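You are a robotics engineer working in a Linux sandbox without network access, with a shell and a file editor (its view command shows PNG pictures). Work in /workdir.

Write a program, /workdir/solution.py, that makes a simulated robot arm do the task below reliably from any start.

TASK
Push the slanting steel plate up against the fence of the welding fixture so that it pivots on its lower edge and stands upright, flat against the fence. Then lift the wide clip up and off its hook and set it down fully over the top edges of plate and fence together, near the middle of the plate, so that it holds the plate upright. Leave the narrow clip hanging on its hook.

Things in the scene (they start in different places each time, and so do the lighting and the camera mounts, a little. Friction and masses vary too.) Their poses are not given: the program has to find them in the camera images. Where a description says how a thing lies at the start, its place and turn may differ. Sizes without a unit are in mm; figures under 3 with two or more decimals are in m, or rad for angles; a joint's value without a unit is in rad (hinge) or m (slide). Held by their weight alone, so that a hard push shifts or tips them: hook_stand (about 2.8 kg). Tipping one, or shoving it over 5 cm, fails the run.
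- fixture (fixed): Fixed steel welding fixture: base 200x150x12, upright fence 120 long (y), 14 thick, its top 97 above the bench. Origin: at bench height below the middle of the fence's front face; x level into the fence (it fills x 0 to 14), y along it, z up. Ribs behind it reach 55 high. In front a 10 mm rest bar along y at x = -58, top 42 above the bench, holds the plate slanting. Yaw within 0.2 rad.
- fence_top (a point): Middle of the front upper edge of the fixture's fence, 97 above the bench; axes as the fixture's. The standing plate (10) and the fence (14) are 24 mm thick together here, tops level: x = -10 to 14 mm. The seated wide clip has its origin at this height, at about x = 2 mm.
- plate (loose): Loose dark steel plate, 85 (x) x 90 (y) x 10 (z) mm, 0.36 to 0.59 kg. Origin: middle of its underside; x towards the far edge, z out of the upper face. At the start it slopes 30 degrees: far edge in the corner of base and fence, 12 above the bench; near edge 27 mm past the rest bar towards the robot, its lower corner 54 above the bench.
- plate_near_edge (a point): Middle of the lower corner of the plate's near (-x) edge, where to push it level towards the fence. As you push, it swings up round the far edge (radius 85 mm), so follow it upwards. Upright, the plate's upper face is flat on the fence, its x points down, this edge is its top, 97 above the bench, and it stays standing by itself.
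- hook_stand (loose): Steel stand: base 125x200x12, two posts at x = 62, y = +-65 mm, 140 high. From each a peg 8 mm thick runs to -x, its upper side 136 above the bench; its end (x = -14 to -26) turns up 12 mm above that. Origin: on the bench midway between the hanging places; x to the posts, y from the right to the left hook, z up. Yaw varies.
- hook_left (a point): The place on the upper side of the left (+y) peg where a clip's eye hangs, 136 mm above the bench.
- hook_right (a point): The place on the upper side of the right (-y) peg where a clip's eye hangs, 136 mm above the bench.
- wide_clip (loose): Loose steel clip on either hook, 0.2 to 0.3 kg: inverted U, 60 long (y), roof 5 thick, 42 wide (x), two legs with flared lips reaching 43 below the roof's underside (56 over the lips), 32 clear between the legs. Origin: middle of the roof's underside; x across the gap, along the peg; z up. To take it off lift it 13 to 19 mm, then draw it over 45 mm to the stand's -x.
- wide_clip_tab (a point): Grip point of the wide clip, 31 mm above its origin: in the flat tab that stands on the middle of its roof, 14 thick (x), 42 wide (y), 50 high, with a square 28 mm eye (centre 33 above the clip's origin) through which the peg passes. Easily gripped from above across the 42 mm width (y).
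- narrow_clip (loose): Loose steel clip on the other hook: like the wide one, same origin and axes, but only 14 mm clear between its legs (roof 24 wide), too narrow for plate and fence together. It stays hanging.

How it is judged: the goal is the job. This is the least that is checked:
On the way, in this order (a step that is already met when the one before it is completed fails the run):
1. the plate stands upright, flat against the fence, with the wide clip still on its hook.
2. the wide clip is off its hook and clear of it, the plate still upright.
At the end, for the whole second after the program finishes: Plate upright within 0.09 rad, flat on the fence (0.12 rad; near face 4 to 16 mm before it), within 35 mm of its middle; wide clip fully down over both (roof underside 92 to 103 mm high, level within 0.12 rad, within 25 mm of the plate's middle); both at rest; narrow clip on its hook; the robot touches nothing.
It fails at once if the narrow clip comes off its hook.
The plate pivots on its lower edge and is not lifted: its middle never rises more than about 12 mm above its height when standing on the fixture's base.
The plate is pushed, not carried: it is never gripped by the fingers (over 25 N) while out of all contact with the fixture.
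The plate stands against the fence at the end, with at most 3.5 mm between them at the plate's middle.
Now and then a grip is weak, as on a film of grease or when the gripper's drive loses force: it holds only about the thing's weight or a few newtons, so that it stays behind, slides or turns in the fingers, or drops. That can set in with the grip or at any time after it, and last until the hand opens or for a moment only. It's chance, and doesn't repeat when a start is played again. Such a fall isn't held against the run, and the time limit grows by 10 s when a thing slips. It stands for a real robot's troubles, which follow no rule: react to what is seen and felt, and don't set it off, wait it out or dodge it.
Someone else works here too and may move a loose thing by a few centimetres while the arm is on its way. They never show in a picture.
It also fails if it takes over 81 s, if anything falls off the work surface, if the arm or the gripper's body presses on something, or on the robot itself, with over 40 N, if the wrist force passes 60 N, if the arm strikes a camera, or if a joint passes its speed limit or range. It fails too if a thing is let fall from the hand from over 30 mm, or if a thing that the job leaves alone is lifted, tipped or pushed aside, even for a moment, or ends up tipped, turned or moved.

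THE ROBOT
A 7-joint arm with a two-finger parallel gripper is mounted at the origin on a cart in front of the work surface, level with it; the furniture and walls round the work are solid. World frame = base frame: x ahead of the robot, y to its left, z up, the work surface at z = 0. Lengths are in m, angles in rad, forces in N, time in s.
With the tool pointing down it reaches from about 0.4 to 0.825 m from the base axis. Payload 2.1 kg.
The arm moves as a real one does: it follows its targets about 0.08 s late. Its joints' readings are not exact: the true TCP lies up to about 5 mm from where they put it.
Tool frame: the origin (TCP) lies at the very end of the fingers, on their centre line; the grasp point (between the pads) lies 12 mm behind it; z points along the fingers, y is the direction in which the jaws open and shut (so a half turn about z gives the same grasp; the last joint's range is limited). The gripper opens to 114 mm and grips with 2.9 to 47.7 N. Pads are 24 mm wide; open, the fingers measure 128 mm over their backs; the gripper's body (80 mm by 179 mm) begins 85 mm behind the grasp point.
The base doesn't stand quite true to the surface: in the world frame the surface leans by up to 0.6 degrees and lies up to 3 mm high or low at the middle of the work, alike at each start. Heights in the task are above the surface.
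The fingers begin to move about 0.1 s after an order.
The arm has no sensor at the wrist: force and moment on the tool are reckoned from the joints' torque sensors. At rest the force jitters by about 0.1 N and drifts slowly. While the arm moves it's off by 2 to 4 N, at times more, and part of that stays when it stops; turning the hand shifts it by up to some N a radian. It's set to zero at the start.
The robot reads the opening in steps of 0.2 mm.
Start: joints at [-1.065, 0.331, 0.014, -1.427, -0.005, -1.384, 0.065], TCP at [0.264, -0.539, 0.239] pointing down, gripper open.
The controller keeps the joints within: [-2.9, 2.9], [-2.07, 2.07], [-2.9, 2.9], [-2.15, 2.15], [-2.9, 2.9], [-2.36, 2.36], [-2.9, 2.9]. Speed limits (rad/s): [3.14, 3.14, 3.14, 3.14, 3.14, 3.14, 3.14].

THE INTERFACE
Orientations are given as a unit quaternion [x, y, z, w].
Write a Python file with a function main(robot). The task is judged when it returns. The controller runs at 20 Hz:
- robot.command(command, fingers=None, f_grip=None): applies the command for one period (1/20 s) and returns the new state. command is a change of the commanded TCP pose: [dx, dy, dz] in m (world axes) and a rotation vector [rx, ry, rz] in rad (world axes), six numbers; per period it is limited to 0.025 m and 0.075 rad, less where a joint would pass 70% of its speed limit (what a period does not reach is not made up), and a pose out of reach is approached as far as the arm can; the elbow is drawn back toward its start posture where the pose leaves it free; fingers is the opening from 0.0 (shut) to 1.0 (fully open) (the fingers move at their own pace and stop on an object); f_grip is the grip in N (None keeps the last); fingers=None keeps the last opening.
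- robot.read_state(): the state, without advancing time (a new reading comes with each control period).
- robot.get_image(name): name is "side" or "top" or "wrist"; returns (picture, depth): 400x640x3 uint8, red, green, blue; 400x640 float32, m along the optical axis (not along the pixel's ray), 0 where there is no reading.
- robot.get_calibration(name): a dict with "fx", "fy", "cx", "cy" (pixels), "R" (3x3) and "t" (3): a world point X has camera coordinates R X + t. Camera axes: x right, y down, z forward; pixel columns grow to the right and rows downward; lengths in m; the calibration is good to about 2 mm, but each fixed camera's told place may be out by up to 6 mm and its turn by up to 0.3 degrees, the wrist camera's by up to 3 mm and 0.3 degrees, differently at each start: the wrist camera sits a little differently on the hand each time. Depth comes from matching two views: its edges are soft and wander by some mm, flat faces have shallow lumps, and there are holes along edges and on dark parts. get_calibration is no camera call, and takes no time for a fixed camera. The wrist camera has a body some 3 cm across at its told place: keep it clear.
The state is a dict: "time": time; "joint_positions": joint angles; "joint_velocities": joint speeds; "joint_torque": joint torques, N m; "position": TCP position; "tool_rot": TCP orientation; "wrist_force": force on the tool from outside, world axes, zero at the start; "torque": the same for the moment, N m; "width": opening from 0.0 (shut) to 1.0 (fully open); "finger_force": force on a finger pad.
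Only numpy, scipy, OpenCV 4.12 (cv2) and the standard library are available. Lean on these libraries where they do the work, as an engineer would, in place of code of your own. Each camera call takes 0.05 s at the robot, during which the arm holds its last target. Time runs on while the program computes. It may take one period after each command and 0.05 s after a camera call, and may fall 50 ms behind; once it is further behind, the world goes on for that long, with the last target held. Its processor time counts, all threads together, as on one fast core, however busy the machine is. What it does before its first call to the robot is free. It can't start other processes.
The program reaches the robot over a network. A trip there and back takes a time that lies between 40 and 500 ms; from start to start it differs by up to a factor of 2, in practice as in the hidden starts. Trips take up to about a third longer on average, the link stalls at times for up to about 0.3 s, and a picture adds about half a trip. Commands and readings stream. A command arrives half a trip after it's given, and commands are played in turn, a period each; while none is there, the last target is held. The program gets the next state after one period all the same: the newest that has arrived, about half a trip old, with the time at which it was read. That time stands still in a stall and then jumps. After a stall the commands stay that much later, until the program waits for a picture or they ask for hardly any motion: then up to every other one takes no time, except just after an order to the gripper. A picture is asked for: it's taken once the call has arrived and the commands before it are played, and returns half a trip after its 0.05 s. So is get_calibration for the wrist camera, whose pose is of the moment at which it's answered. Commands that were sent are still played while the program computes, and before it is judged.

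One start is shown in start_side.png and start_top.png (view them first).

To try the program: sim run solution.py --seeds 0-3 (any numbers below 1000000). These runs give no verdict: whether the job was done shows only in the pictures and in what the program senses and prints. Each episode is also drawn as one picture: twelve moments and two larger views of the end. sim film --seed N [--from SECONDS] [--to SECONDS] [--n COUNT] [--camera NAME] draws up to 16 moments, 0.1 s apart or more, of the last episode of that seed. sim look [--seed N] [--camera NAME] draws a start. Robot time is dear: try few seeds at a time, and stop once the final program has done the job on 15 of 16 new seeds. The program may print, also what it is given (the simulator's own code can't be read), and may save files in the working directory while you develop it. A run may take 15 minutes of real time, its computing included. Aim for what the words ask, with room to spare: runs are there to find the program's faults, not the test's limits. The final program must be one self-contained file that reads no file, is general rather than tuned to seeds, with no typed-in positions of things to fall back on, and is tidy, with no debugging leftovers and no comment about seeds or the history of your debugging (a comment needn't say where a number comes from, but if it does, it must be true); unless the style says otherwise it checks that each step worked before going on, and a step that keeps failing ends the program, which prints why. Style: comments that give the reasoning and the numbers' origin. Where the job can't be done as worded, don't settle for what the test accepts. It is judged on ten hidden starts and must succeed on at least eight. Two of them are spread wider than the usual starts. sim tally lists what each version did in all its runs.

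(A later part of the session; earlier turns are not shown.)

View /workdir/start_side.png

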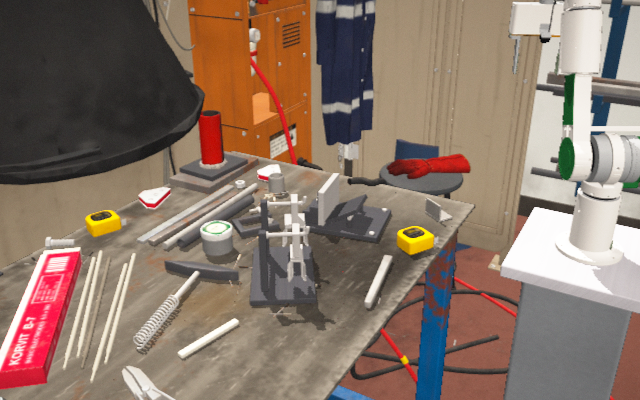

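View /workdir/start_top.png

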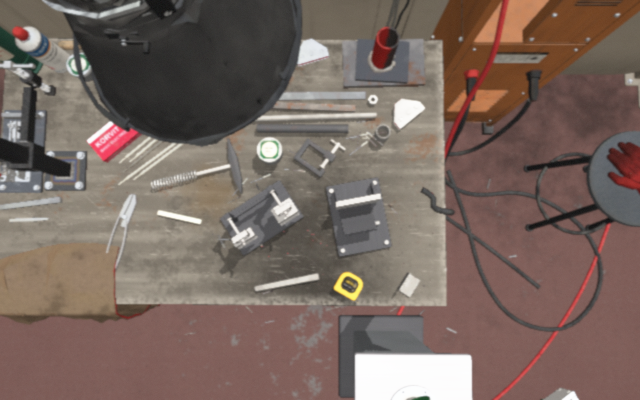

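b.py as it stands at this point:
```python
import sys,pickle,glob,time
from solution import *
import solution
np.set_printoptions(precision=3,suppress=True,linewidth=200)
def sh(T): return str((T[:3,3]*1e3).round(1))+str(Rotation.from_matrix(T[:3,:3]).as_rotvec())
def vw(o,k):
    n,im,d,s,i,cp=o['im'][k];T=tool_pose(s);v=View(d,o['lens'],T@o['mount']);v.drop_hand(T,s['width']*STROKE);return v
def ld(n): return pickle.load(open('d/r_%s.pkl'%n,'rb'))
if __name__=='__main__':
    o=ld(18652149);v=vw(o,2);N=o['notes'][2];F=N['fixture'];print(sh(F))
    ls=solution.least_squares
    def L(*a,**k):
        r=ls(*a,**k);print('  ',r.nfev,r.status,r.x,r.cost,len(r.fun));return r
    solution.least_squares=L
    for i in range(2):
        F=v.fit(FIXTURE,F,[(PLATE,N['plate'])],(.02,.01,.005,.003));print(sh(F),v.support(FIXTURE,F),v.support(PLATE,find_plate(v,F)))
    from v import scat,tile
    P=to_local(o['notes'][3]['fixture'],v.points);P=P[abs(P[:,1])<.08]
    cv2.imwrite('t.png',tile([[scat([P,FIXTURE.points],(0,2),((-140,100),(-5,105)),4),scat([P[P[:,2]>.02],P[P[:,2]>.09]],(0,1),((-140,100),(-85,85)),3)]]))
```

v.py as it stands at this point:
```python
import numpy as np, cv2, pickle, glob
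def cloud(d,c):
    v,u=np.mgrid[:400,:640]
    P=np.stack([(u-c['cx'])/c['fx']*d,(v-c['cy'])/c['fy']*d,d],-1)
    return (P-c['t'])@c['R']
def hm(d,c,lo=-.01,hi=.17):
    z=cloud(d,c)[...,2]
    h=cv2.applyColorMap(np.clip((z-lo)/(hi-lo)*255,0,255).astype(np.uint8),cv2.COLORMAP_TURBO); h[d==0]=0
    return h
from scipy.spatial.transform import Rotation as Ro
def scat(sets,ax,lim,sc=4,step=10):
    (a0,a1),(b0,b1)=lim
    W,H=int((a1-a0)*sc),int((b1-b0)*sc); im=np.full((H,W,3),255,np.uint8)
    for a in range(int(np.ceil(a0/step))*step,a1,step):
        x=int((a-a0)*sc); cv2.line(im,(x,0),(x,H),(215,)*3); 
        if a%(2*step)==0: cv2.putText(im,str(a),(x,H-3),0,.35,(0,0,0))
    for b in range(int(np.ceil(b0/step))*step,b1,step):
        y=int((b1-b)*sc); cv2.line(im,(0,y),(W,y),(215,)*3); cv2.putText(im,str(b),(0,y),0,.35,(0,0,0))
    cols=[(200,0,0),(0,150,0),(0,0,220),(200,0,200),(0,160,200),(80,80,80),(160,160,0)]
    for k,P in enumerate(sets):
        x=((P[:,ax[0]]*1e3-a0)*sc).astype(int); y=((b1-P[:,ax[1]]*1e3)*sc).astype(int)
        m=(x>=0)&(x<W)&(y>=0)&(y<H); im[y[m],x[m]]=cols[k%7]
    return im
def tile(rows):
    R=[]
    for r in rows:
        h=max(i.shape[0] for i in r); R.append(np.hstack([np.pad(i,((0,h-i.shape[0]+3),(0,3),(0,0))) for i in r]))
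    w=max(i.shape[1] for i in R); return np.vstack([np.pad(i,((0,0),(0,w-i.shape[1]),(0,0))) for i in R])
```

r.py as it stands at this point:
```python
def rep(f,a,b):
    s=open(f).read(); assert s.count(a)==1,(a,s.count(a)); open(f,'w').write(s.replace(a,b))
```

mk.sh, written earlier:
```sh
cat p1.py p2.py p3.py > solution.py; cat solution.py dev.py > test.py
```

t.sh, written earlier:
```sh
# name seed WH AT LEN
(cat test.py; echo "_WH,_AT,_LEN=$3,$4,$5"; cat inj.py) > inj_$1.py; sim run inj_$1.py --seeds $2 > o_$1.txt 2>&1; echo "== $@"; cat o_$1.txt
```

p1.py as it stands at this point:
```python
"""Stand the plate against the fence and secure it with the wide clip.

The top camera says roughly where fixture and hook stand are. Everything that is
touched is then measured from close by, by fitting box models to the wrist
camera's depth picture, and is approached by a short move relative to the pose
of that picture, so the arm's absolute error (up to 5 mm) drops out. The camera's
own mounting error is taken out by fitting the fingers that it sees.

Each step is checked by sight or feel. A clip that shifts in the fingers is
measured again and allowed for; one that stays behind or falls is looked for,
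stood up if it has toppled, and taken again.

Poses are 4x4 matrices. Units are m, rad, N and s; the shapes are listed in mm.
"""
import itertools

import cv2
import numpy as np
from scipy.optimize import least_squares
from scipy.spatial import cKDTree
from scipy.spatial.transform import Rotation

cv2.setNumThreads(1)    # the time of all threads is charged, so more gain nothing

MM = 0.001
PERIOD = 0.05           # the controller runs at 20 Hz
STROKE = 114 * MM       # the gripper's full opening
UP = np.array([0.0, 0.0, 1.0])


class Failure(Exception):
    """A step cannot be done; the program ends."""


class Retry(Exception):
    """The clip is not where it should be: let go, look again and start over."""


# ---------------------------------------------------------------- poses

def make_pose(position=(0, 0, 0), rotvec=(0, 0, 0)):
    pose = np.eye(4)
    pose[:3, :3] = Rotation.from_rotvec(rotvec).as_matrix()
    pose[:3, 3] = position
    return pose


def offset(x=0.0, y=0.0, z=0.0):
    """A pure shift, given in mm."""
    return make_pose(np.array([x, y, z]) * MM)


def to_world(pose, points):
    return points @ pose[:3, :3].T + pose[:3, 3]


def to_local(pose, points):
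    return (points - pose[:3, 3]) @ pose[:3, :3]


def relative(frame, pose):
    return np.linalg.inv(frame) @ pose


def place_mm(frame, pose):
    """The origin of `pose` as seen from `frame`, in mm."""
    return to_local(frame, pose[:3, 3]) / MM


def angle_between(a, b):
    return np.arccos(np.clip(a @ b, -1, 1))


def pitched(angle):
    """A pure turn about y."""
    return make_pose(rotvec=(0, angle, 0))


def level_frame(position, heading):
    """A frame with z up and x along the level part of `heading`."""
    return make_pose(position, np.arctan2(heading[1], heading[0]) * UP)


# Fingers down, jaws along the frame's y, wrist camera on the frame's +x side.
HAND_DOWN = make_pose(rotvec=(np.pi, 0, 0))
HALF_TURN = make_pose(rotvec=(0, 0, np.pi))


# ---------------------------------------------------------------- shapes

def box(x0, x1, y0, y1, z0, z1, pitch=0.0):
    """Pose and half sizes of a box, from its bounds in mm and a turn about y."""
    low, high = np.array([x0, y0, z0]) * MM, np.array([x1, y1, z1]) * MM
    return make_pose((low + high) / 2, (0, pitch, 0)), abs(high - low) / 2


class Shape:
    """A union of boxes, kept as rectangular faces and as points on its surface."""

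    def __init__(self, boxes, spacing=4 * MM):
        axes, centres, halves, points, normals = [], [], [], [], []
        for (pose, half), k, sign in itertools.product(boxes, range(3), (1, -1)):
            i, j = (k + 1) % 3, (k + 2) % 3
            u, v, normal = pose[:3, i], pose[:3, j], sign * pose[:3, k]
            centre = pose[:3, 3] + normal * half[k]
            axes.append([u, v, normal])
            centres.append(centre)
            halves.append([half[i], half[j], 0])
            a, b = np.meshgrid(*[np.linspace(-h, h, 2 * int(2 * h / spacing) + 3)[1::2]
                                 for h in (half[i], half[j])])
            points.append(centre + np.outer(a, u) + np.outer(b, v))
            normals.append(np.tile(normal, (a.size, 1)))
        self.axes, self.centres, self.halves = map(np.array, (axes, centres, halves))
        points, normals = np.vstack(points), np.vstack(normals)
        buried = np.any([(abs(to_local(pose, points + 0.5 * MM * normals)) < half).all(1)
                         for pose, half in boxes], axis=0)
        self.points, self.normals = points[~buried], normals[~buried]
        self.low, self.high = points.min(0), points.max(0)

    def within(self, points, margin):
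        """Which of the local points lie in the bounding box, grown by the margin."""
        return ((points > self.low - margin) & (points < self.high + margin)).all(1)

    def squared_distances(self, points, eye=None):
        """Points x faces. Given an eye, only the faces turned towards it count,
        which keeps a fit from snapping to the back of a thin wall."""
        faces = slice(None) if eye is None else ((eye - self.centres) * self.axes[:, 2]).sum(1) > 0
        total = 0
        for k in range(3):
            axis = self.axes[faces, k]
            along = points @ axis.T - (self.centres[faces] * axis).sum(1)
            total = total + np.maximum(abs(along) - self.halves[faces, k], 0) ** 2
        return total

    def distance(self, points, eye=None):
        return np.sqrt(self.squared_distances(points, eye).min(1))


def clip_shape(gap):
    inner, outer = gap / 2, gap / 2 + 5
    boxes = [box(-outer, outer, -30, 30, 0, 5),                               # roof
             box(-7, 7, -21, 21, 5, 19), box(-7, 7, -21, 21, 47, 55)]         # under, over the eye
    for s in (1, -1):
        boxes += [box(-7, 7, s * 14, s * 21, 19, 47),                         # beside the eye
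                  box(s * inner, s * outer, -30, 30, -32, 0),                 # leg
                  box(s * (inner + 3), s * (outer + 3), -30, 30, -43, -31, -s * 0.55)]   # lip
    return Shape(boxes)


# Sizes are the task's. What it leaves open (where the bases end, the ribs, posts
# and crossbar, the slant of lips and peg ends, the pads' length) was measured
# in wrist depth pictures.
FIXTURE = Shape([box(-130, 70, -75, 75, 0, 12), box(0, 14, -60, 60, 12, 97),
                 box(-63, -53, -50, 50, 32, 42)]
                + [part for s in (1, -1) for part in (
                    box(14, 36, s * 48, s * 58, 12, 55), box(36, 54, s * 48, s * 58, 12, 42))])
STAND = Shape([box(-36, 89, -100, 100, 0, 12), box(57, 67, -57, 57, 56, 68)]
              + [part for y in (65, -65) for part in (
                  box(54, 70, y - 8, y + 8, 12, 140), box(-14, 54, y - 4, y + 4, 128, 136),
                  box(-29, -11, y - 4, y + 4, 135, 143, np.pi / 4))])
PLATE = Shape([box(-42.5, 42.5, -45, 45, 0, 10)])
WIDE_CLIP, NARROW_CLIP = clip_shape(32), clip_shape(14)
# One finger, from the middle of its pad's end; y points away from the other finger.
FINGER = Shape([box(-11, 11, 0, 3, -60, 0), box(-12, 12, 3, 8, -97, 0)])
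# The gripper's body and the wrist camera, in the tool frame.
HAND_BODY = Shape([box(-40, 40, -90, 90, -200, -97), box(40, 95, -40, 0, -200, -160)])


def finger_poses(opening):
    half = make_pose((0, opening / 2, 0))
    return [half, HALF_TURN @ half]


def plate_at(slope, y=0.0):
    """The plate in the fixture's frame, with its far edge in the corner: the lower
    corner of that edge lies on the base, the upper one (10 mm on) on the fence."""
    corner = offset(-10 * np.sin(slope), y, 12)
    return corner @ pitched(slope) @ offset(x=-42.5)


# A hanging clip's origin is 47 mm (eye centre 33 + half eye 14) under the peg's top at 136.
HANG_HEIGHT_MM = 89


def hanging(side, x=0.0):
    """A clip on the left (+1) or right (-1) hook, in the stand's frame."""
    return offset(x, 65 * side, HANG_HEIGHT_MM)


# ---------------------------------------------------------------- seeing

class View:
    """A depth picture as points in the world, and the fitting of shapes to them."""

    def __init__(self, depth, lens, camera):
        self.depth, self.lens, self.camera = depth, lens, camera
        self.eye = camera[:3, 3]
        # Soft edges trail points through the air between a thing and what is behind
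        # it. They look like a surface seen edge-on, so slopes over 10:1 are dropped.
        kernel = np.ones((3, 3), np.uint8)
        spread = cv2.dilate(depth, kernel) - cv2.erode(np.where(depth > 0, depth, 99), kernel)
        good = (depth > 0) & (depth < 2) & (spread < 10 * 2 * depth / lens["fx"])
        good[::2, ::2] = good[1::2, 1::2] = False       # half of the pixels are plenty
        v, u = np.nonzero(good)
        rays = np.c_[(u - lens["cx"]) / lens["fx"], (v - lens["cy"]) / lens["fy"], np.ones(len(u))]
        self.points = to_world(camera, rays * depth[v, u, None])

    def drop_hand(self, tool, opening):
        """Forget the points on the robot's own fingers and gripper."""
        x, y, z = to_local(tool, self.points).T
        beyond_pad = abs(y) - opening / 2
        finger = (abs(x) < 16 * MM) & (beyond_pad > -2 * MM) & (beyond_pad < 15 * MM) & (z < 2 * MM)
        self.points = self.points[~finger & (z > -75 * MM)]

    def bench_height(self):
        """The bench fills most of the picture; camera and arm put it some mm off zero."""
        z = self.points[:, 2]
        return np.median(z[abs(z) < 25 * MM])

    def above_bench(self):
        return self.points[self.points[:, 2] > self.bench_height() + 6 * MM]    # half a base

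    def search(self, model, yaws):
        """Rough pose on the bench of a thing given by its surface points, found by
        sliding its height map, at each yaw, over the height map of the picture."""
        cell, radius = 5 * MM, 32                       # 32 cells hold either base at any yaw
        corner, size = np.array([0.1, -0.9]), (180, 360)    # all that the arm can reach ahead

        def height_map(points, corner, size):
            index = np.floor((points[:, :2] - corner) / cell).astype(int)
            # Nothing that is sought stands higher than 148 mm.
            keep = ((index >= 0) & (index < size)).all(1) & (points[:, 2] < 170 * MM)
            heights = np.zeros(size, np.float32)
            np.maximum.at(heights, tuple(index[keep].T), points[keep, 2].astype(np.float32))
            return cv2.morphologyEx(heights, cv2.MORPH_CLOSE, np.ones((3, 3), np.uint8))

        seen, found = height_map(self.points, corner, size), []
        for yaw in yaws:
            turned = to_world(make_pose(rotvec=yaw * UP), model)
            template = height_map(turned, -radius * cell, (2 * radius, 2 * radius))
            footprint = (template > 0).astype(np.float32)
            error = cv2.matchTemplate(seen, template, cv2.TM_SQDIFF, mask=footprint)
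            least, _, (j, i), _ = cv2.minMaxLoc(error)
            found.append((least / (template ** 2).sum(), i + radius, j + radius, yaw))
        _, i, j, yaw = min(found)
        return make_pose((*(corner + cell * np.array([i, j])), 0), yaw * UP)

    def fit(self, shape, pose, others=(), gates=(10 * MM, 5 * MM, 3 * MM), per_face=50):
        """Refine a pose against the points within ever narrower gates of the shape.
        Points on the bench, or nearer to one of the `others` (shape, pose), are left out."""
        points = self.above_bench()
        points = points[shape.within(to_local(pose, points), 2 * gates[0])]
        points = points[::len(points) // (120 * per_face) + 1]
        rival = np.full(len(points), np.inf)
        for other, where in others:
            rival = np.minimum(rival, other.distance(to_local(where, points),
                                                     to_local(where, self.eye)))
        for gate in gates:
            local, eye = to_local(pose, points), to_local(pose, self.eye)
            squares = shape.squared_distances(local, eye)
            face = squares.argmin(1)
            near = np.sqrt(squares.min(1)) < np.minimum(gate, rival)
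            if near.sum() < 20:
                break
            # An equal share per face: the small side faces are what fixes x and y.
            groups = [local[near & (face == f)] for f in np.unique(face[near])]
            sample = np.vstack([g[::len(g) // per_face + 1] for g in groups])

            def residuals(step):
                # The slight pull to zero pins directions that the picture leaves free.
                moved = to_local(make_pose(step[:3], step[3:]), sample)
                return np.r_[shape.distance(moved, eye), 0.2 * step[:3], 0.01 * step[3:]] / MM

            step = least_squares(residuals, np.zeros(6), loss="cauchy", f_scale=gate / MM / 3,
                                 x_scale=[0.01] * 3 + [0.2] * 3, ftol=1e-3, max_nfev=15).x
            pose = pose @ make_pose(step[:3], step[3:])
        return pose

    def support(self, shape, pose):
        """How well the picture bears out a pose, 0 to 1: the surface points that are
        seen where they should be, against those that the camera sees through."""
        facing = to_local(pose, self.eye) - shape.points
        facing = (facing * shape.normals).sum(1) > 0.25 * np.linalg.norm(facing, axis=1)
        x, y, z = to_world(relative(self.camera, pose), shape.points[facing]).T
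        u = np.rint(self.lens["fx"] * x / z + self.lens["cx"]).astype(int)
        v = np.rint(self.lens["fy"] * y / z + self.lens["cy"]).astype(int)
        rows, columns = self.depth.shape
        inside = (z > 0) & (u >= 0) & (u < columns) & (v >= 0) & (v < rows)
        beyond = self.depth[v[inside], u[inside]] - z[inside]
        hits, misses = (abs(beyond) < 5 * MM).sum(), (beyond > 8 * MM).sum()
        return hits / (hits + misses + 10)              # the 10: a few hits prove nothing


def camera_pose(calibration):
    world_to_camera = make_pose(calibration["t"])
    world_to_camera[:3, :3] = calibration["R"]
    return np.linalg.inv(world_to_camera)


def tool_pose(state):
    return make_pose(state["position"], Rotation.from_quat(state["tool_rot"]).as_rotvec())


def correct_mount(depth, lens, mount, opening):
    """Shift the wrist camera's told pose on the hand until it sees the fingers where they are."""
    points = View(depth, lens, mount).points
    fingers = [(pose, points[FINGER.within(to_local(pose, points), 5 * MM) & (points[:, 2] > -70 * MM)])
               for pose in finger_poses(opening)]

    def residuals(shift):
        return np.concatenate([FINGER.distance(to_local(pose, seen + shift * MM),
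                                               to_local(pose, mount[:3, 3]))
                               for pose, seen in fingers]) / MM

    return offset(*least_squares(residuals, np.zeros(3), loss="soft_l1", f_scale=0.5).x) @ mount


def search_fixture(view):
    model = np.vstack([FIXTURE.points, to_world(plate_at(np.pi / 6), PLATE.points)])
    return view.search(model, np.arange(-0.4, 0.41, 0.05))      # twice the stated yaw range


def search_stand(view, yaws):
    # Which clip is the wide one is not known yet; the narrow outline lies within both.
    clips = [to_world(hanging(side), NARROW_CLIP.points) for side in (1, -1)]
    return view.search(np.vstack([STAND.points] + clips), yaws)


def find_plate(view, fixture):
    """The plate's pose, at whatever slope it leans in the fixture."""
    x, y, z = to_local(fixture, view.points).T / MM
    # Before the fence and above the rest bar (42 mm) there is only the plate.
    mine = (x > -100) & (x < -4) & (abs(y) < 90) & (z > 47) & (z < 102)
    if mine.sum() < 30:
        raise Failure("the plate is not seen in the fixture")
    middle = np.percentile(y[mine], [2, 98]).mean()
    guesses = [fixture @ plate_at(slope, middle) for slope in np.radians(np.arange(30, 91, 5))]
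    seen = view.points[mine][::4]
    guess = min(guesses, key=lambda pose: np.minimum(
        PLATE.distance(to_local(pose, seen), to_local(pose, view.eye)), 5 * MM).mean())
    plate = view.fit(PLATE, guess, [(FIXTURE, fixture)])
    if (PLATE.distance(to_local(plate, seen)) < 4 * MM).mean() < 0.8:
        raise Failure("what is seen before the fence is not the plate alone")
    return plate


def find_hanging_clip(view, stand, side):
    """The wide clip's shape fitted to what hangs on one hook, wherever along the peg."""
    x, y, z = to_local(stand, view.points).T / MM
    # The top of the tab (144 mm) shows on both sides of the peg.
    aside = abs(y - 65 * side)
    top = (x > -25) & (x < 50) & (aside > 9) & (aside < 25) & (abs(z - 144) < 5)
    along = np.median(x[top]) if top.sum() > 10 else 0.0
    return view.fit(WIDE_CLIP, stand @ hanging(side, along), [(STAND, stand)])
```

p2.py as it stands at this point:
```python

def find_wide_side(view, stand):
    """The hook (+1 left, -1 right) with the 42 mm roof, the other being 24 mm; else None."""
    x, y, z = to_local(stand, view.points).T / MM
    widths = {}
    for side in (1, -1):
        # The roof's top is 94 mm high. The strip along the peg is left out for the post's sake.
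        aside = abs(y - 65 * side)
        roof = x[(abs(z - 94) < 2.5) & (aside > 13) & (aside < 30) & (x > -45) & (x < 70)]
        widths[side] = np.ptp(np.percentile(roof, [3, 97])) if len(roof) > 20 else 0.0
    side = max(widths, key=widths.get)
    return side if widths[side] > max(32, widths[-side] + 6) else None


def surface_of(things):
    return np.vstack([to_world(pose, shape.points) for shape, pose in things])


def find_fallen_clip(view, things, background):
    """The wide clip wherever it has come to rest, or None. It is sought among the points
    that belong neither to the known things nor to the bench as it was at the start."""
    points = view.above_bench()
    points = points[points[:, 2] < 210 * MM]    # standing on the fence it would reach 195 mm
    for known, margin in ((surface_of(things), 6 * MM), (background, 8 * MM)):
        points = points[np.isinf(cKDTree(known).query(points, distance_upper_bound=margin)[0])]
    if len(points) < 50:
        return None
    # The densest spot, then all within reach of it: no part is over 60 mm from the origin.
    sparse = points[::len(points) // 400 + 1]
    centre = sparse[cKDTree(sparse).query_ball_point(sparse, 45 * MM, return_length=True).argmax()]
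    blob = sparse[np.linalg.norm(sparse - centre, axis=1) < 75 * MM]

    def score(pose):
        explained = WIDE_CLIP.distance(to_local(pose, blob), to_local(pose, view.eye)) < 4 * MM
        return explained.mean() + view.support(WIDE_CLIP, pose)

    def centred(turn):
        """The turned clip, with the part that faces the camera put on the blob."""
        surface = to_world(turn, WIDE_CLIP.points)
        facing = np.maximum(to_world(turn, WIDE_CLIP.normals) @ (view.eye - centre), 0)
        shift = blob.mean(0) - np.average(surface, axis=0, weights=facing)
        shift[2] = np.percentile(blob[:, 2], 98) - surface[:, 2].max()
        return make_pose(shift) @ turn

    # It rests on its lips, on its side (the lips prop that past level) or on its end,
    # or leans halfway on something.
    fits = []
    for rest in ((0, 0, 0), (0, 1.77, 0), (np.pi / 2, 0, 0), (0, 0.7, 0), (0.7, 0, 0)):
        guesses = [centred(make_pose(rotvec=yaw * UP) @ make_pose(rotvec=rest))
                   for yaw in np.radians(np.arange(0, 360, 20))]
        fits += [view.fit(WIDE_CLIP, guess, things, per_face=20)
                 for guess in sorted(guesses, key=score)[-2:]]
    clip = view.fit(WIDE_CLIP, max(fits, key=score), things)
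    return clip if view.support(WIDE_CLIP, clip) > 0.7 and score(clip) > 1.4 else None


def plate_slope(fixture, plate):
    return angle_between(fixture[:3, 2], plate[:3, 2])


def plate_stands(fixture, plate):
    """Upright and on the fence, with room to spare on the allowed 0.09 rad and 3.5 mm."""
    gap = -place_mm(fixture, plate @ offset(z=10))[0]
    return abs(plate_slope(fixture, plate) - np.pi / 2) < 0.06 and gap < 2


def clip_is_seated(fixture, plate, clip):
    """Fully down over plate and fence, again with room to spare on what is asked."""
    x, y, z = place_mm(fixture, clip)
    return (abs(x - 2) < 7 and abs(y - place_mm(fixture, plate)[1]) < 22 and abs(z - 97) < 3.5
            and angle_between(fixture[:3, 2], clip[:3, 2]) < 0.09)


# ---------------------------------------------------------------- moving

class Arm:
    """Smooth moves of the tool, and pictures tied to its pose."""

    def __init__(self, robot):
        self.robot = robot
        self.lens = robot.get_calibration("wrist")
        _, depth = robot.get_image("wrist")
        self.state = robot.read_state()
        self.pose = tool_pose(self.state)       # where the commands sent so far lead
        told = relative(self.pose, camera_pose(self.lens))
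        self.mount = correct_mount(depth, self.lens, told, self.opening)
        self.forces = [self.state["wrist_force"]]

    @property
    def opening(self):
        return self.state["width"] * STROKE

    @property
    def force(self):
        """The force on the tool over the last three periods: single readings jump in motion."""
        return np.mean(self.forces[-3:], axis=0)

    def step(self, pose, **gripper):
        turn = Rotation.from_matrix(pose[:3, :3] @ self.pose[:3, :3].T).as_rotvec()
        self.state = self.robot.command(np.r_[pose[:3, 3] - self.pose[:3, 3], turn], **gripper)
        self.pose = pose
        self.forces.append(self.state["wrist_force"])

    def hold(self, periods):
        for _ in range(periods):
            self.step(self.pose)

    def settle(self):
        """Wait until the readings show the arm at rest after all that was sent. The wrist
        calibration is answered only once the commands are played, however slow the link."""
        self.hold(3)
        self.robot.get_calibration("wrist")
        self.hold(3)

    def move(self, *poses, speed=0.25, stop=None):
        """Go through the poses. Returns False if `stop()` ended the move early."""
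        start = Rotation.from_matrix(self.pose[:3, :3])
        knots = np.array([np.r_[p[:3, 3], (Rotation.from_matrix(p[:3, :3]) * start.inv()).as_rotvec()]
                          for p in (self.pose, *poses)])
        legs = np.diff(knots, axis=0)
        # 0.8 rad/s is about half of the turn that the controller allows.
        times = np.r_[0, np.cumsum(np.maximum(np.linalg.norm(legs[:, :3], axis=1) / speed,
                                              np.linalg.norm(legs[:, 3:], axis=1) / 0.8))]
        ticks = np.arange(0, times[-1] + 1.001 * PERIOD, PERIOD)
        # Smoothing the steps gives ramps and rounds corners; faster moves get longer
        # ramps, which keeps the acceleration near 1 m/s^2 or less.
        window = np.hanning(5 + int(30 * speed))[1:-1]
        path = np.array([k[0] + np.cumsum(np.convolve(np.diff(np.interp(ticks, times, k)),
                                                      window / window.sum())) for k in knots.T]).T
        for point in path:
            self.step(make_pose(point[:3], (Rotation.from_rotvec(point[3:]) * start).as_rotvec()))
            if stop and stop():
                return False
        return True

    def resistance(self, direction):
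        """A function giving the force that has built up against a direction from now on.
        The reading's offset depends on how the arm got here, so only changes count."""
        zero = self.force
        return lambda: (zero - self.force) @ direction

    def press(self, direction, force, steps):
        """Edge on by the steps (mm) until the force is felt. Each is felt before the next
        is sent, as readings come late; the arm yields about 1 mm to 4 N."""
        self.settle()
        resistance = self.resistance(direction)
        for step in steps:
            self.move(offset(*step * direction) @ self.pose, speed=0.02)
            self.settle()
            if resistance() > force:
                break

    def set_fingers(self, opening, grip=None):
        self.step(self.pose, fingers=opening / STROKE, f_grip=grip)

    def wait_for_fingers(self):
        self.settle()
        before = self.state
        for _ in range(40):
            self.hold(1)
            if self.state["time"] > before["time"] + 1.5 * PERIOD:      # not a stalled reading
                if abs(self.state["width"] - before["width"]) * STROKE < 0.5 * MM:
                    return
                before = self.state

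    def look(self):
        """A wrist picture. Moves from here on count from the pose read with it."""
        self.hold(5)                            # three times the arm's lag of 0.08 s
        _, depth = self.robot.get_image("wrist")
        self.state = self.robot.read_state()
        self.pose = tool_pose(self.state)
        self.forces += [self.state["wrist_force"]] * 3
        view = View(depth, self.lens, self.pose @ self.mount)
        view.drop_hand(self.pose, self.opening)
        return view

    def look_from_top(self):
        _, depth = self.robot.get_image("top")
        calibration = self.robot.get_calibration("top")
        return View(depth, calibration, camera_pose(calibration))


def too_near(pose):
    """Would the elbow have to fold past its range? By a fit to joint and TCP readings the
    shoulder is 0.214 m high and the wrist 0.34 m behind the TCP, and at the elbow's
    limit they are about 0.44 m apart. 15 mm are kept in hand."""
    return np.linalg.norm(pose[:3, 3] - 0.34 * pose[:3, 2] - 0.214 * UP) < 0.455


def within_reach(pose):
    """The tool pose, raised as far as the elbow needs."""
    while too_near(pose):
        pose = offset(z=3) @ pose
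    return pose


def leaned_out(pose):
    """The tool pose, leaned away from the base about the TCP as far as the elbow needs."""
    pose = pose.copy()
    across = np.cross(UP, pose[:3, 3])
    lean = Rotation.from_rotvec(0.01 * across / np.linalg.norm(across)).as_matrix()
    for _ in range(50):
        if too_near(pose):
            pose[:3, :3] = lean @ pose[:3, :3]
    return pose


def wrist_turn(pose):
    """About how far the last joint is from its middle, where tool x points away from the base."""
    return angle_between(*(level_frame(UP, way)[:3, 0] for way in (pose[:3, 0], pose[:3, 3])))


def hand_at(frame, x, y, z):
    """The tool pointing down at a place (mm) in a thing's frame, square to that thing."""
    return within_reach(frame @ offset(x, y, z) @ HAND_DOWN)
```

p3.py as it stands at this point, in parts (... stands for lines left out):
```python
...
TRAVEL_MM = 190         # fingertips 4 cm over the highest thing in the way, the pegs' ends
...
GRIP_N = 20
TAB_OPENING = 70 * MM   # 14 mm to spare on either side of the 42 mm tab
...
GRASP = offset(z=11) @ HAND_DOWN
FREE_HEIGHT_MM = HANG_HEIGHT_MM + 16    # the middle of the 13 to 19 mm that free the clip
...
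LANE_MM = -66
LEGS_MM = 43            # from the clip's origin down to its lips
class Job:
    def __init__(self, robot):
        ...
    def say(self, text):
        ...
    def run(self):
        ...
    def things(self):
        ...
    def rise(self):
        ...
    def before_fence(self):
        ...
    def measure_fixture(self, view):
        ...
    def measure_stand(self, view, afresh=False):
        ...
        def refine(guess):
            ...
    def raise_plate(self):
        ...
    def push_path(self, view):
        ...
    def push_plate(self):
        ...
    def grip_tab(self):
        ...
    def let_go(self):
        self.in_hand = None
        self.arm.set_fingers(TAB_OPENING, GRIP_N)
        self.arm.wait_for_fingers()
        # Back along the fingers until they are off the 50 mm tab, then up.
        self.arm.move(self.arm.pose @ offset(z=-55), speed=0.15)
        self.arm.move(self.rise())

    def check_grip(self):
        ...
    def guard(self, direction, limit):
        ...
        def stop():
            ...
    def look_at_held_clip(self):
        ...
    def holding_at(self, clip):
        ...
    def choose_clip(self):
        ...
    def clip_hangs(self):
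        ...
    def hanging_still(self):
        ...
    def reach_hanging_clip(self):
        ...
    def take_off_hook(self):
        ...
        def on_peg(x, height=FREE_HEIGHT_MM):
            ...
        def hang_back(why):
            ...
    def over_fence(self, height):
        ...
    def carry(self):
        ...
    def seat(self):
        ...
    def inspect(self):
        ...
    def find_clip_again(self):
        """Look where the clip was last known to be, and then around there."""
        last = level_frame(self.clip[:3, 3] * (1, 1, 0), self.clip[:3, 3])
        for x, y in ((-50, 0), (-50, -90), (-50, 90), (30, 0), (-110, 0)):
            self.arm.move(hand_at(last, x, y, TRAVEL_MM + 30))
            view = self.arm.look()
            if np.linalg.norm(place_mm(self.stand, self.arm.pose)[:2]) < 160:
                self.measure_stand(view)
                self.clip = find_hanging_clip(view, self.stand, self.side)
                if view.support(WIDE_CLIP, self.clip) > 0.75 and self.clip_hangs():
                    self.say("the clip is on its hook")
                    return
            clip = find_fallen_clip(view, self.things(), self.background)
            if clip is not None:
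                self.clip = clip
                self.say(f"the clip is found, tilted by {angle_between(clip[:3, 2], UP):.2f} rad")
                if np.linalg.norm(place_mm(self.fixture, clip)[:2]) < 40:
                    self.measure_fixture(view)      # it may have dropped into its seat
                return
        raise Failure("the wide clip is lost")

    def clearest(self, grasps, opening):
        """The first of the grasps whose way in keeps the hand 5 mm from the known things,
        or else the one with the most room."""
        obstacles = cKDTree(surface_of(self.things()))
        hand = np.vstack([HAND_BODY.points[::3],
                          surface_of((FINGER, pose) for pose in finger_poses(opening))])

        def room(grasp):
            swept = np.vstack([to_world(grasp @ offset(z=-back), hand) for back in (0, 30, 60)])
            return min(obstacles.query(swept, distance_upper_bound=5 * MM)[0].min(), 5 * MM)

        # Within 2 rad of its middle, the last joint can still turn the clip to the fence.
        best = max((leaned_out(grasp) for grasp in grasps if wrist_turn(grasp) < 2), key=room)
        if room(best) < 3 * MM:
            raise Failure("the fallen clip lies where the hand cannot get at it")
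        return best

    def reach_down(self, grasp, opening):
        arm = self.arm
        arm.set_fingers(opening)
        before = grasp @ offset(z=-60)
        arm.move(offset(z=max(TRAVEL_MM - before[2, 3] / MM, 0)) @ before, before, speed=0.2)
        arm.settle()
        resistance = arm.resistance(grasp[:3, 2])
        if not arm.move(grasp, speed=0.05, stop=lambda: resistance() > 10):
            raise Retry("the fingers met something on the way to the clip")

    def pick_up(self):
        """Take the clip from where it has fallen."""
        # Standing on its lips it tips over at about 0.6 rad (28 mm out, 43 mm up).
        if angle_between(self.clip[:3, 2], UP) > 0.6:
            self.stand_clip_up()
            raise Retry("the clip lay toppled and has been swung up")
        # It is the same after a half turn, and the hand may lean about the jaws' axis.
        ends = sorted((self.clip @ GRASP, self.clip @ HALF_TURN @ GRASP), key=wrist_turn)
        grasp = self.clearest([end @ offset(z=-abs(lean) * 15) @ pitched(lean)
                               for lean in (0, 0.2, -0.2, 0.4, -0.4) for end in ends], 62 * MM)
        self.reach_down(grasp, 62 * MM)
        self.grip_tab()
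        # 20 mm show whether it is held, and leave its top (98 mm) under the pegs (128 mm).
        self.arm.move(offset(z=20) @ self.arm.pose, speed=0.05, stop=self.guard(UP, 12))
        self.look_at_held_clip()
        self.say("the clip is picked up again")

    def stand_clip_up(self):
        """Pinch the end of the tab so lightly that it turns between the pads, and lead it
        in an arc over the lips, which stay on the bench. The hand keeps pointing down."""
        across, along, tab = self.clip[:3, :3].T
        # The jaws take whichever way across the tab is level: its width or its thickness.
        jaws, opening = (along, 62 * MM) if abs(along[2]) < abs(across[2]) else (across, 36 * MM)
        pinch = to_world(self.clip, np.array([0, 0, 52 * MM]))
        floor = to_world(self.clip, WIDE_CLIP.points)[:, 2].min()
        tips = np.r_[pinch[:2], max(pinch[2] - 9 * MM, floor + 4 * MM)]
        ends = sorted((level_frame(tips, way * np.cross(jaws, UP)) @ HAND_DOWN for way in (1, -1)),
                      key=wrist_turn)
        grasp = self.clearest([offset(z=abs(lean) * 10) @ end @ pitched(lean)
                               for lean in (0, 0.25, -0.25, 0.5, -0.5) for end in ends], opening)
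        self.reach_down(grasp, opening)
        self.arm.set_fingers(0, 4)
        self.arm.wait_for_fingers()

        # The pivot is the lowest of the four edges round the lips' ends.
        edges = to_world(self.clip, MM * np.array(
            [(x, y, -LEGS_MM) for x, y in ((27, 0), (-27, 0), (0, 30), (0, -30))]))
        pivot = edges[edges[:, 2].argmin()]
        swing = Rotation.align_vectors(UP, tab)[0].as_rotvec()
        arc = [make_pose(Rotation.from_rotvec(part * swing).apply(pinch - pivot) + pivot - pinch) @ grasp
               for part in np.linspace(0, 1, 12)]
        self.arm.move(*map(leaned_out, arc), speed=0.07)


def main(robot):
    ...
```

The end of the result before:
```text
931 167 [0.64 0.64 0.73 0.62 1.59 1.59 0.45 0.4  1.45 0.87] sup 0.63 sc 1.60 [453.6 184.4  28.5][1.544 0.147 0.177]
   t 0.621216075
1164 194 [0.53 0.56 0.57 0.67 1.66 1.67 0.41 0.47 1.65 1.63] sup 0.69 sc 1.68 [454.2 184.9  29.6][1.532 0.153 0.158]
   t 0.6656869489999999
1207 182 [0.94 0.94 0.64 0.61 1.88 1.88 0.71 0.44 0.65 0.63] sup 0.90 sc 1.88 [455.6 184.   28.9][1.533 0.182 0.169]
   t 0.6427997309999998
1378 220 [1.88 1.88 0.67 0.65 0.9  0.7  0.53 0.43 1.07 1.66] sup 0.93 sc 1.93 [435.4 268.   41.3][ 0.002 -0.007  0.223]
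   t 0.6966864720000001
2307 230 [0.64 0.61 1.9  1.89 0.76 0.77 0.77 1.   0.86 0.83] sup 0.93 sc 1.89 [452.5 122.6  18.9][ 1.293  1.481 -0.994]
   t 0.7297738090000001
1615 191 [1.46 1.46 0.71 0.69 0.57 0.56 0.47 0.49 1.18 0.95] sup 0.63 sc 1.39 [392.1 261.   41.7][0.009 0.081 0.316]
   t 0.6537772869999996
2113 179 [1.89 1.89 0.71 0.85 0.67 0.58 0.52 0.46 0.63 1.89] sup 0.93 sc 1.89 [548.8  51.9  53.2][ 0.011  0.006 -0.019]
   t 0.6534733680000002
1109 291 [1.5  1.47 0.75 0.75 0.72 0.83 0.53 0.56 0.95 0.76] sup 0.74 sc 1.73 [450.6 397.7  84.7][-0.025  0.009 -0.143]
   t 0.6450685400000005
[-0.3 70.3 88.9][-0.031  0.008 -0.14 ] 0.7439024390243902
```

```bash
cd /workdir; python3 show.py 18933446 8 | tail -8; cat > c2.py <<'E'
from b import *
from v import scat,tile
R=[]
for n,k in ((18933446,9),(19118561,9),(19375329,9)):
    o=ld(n);v=vw(o,k);C=o['notes'][k+1 if n!=19375329 else 12]['clip']
    if n==18933446: C=make_pose([.3921,.261,.0417],[.009,.081,.316])
    P=to_local(C,v.points);P=P[(abs(P)<.07).all(1)]
    R.append([o['im'][k][1][:300,120:520,::-1]]+[scat([P[to_world(C,P)[:,2]>.006],WIDE_CLIP.points[:0],WIDE_CLIP.points],a,((-60,60),(-60,60)),4) for a in ((0,1),(0,2),(1,2))])
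cv2.imwrite('t.png',tile(R))
E
python3 c2.py
```

View /workdir/t.png

```text
8 22.9 anchor [0.  0.5 0.3] w 42.1 ff 20.0 None fix [606.9  60.6  -3.1] st [475.7 356.7  -1.3]
9 27.7 anchor [ 0.7 -2.5  0.4] w 69.9 ff 0.0 None fix [606.9  60.6  -3.1] st [475.7 356.7  -1.3]
10 29.5 anchor [-0.6  2.1 -1.1] w 69.9 ff 0.0 (array([ 0.,  0., 11.]), array([-0., -0.,  0.])) fix [606.9  60.6  -3.1] st [475.7 356.7  -1.3]
11 35.3 anchor [-0.7 -0.3  0.4] w 42.1 ff 19.9 (array([ 0.9,  0.2, 11.1]), array([-0.9,  0. , -1.1])) fix [606.9  60.6  -3.1] st [475.7 356.7  -1.3]
12 38.3 anchor [ 0.9  1.1 -0.1] w 42.1 ff 19.9 (array([ 0.8,  0.2, 11.3]), array([-0.9,  0.1, -1. ])) fix [608.   61.7  -2.5] st [475.7 356.7  -1.3]
13 39.8 anchor [-0.3 -0.7 -0.7] w 42.1 ff 19.9 (array([ 0.9,  0.5, 11.2]), array([-0.7,  0.1, -1. ])) fix [607.6  61.4  -2.7] st [475.7 356.7  -1.3]
14 43.4 anchor [ 0.3 -0.   2.3] w 42.1 ff 20.0 None fix [608.   61.4  -2.4] st [475.7 356.7  -1.3]
15 47.0 anchor [ 0.3  0.1 -0.9] w 69.9 ff 0.0 None fix [607.6  60.9  -2.9] st [475.7 356.7  -1.3]
```

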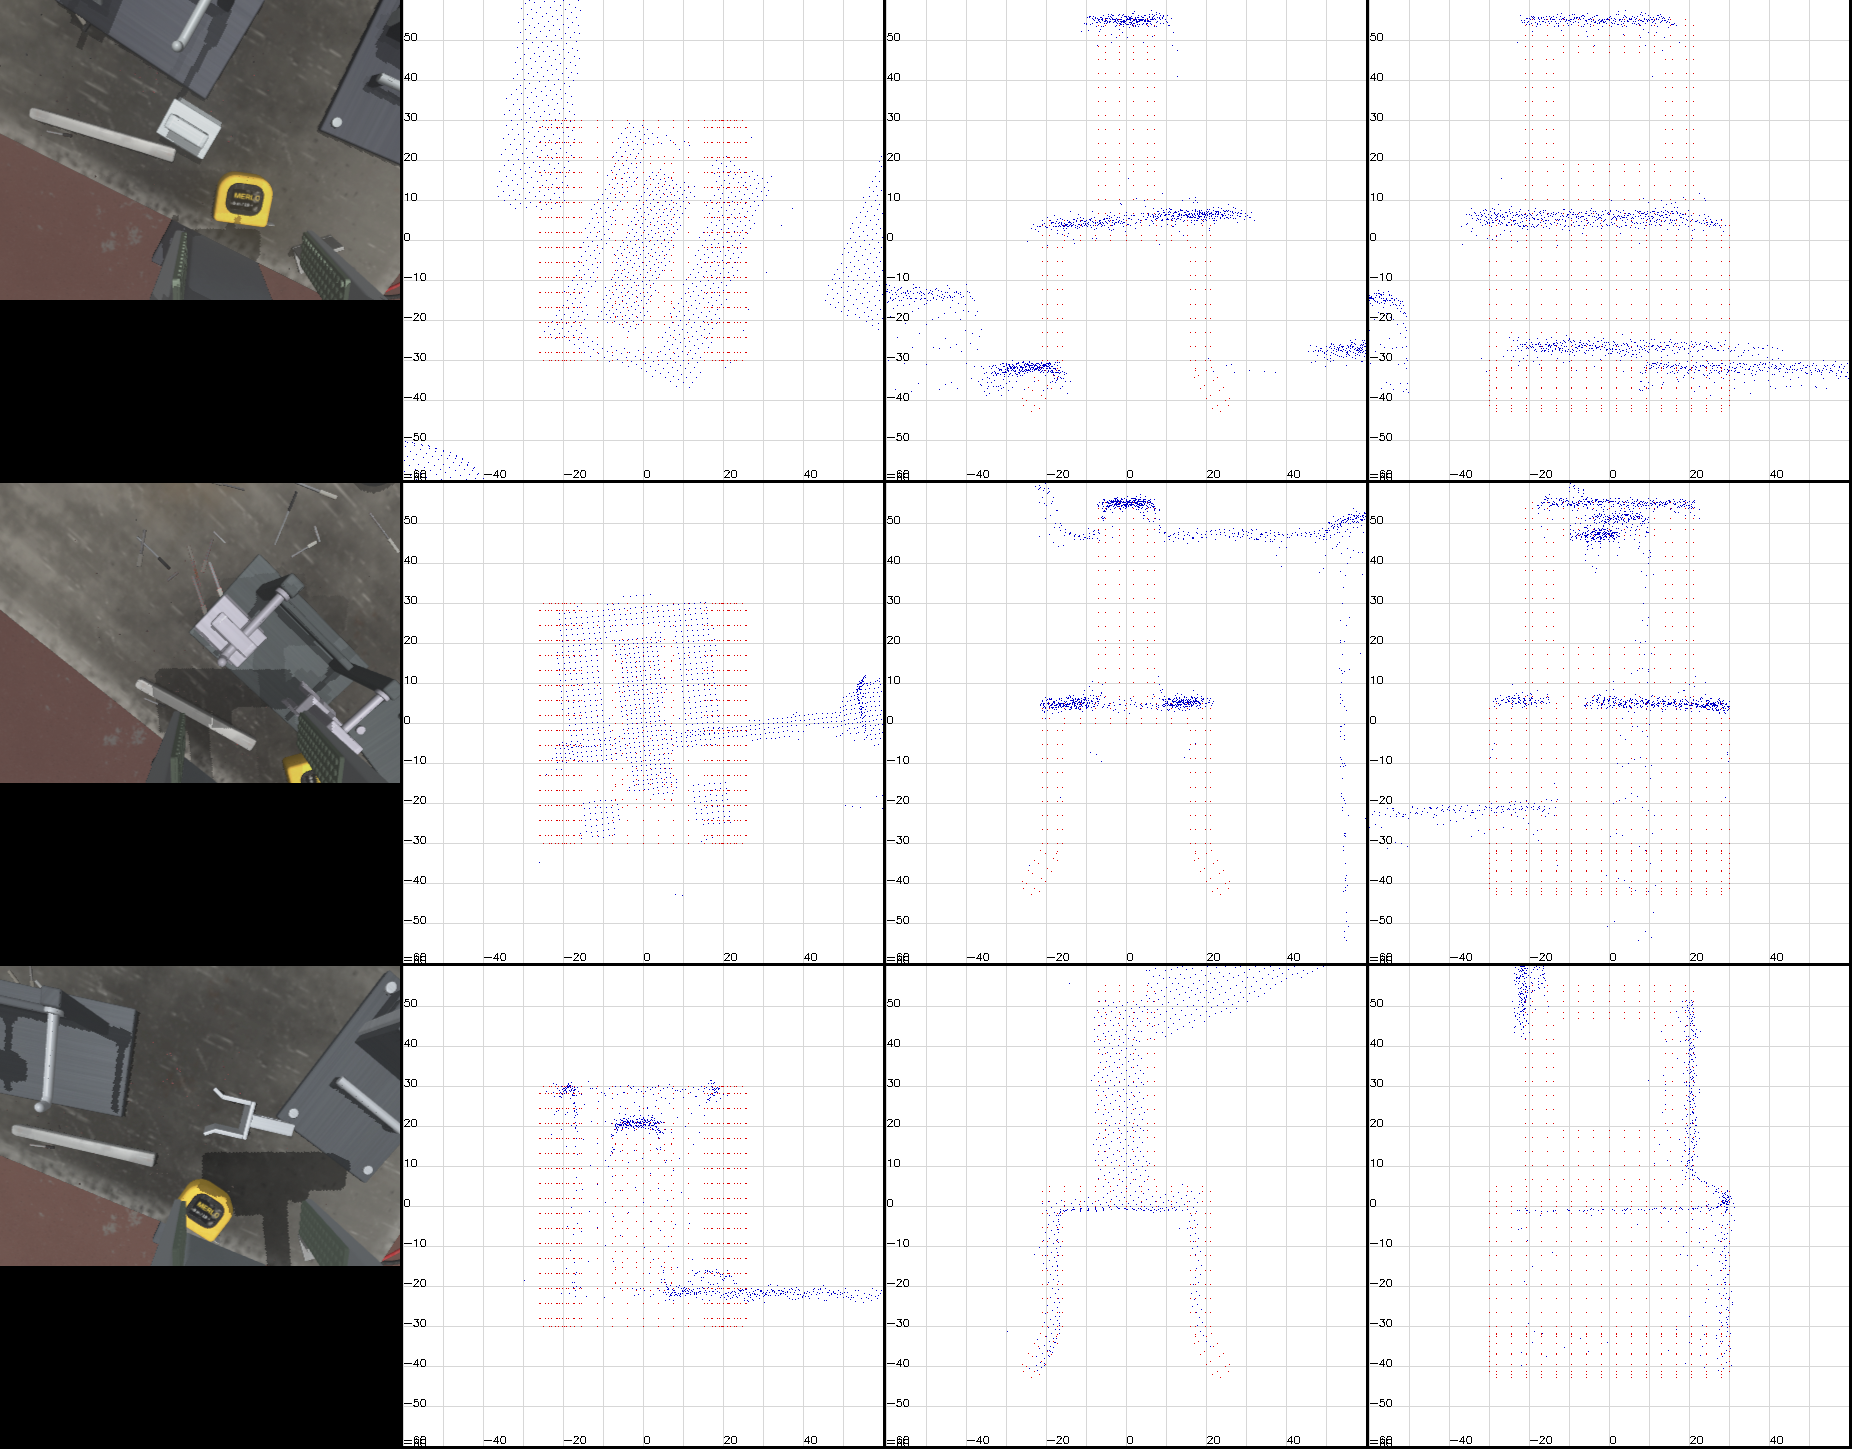

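```bash
cd /workdir; python3 - <<'E'
from r import rep
rep('p1.py','per_face=50):','per_face=50, points=None):')
rep('p1.py','''        points = self.above_bench()
''','''        points = self.above_bench() if points is None else points
''')
rep('p2.py','things, per_face=20)','things, per_face=20, points=points)')
rep('p2.py','key=score), things)\n','key=score), things, points=points)\n')
rep('p2.py','    return clip if view.support(WIDE_CLIP, clip) > 0.7 and score(clip) > 1.4 else None','    return clip if score(clip) > 1.5 else None      # out of 2; the wrong way up gives about 1')
rep('p3.py','''        for x, y in ((-50, 0), (-50, -90), (-50, 90), (30, 0), (-110, 0)):''','''        # Always at a slant, as from straight above it shows no side faces to fit to.
        for x, y in ((10, 45), (-70, -110), (-70, 90), (0, -90), (-130, 0)):''')
s=open('p3.py').read()
a=s.index('    def clearest');b=s.index('        before = grasp @ offset(z=-60)')
s=s[:a]+'''    def choose_grasp(self, grasps, width):
        """The first of the grasps, and the wider of two openings, whose way in keeps the
        hand 5 mm from the known things; failing that, the pair with the most room."""
        obstacles = cKDTree(surface_of(self.things()))

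        def room(choice):
            grasp, opening = choice
            hand = np.vstack([HAND_BODY.points[::3],
                              surface_of((FINGER, pose) for pose in finger_poses(opening))])
            swept = np.vstack([to_world(grasp @ offset(z=-back), hand) for back in (0, 30, 60)])
            return min(obstacles.query(swept, distance_upper_bound=5 * MM)[0].min(), 5 * MM)

        # Within 2 rad of its middle, the last joint can still turn the clip to the fence.
        grasps = [leaned_out(grasp) for grasp in grasps if wrist_turn(grasp) < 2]
        best = max(itertools.product(grasps, (width + 20 * MM, width + 8 * MM)), key=room)
        if room(best) < 2.5 * MM:       # with surface points 4 mm apart, less may be contact
            raise Failure("the fallen clip lies where the hand cannot get at it")
        return best

    def reach_down(self, grasps, width):
        arm = self.arm
        grasp, opening = self.choose_grasp(grasps, width)
        arm.set_fingers(opening)
'''+s[b:]
open('p3.py','w').write(s)
rep('p3.py','''        grasp = self.clearest([end @ offset(z=-abs(lean) * 15) @ pitched(lean)
                               for lean in (0, 0.2, -0.2, 0.4, -0.4) for end in ends], 62 * MM)
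        self.reach_down(grasp, 62 * MM)
''','''        self.reach_down([end @ offset(z=-12 * abs(lean)) @ pitched(lean)    # a pad's corner dips
                         for lean in (0, 0.2, -0.2, 0.4, -0.4) for end in ends], 42 * MM)
''')
rep('p3.py','''        grasp = self.clearest([offset(z=abs(lean) * 10) @ end @ pitched(lean)
                               for lean in (0, 0.25, -0.25, 0.5, -0.5) for end in ends], opening)
        self.reach_down(grasp, opening)
        self.arm.set_fingers(0, 4)
        self.arm.wait_for_fingers()
''','''        self.reach_down([offset(z=12 * abs(lean)) @ end @ pitched(lean)
                         for lean in (0, 0.25, -0.25, 0.5, -0.5) for end in ends], width)
        self.arm.set_fingers(0, 4)      # just over the least grip there is
        self.arm.wait_for_fingers()
        if self.arm.opening < width - 6 * MM:
            raise Retry("the fingers missed the toppled clip's tab")
''')
rep('p3.py','jaws, opening = (along, 62 * MM) if abs(along[2]) < abs(across[2]) else (across, 36 * MM)','jaws, width = (along, 42 * MM) if abs(along[2]) < abs(across[2]) else (across, 14 * MM)')
rep('p3.py','''        arc = [make_pose(Rotation.from_rotvec(part * swing).apply(pinch - pivot) + pivot - pinch) @ grasp
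               for part in np.linspace(0, 1, 12)]
        self.arm.move(*map(leaned_out, arc), speed=0.07)''','''        arc = Rotation.from_rotvec(np.outer(np.linspace(0, 1, 12), swing)).apply(pinch - pivot) + pivot
        self.arm.move(*[leaned_out(make_pose(point - pinch) @ self.arm.pose) for point in arc],
                      speed=0.07)''')
rep('p3.py','self.arm.set_fingers(TAB_OPENING, GRIP_N)','''# Only 10 mm a side: beside a fallen clip there may be no more room.
        self.arm.set_fingers(max(self.arm.opening, 14 * MM) + 20 * MM)''')
E
sh mk.sh; sh t.sh c 2 "((-10,-200,52),-1.3,(0,0.8,0))" None 0; sh t.sh f 5 "'carry'" 28 5; sh t.sh g 6 "'seat'" 2 5;  sh t.sh h 7 "'look_at_held_clip'" 34 4
```

```text
== c 2 ((-10,-200,52),-1.3,(0,0.8,0)) None 0
seed 2: ran (33.76 s, 1.11 s of it while the program computed)
  peaks (forces smoothed over 0.04 s; joint_speed as a share of its limit): {'wrist_N': 9.82, 'joint_speed': 0.24}
  printed:
     13.3 s  the plate stands against the fence
     15.3 s  the wide clip hangs on the right hook
     22.4 s  the wide clip is off its hook
     26.4 s  [inject topple]
     32.1 s  the clip is found, tilted by 1.69 rad
    stopped: the fallen clip lies where the hand cannot get at it
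    clip [-164.6    9.4   21. ] tilt 1.697 plate [-9.3  6.6 54.9] slope 1.575
    d/r_19568328.pkl
seed 2 drawn, picture: /workdir/pics/film_26_2.png
1 run
== f 5 'carry' 28 5
seed 5: stopped at 39.45 s: the force at the wrist passed 60 N (39.45 s, 1.27 s of it while the program computed)
  peaks (forces smoothed over 0.04 s; joint_speed as a share of its limit): {'wrist_N': 60.69, 'joint_speed': 0.3}
  printed:
     13.0 s  the plate stands against the fence
     15.2 s  the wide clip hangs on the right hook
     21.9 s  the wide clip is off its hook
       [inject]
     23.8 s  the clip is not in the fingers
     27.1 s  the clip is found, tilted by 1.66 rad
     31.0 s  the fingers met something on the way to the clip
     35.2 s  the clip is found, tilted by 1.66 rad
     39.1 s  the fingers met something on the way to the clip
seed 5 drawn, picture: /workdir/pics/film_27_5.png
1 run
== g 6 'seat' 2 5
seed 6: ran (34.44 s, 1.21 s of it while the program computed)
  peaks (forces smoothed over 0.04 s; joint_speed as a share of its limit): {'wrist_N': 9.62, 'joint_speed': 0.25}
  printed:
     14.3 s  the plate stands against the fence
     16.7 s  the wide clip hangs on the right hook
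     24.2 s  the wide clip is off its hook
       [inject]
     27.0 s  the clip has shifted 42 mm in the fingers
     27.6 s  the clip is not in the fingers
     31.1 s  the clip is found, tilted by 0.00 rad
     33.0 s  done: the plate stands against the fence under the wide clip
    clip [-0.9  4.5 97.1] tilt 0.011 plate [-9.4  2.5 54.7] slope 1.583
    d/r_19704864.pkl
seed 6 drawn, picture: /workdir/pics/film_28_6.png
1 run
== h 7 'look_at_held_clip' 34 4
seed 7: ran (70.18 s, 3.02 s of it while the program computed)
  peaks (forces smoothed over 0.04 s; joint_speed as a share of its limit): {'wrist_N': 43.25, 'joint_speed': 0.29}
  printed:
     13.5 s  the plate stands against the fence
     15.8 s  the wide clip hangs on the left hook
       [inject]
     22.3 s  the clip is not in the fingers
     26.2 s  the clip is found, tilted by 1.83 rad
     30.3 s  the fingers met something on the way to the clip
     34.5 s  the clip is found, tilted by 1.83 rad
     38.8 s  the fingers met something on the way to the clip
     42.9 s  the clip is found, tilted by 1.83 rad
     47.2 s  the fingers met something on the way to the clip
     51.4 s  the clip is found, tilted by 1.84 rad
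     55.6 s  the fingers met something on the way to the clip
     59.9 s  the clip is found, tilted by 1.84 rad
     64.3 s  the fingers met something on the way to the clip
     68.5 s  the clip is found, tilted by 1.83 rad
    stopped: the wide clip could not be set in six tries
    clip [-184.2  424.7   19.5] tilt 1.841 plate [-8.9  9.9 54.9] slope 1.579
    d/r_19824594.pkl
seed 7 drawn, picture: /workdir/pics/film_29_7.png
1 run
```

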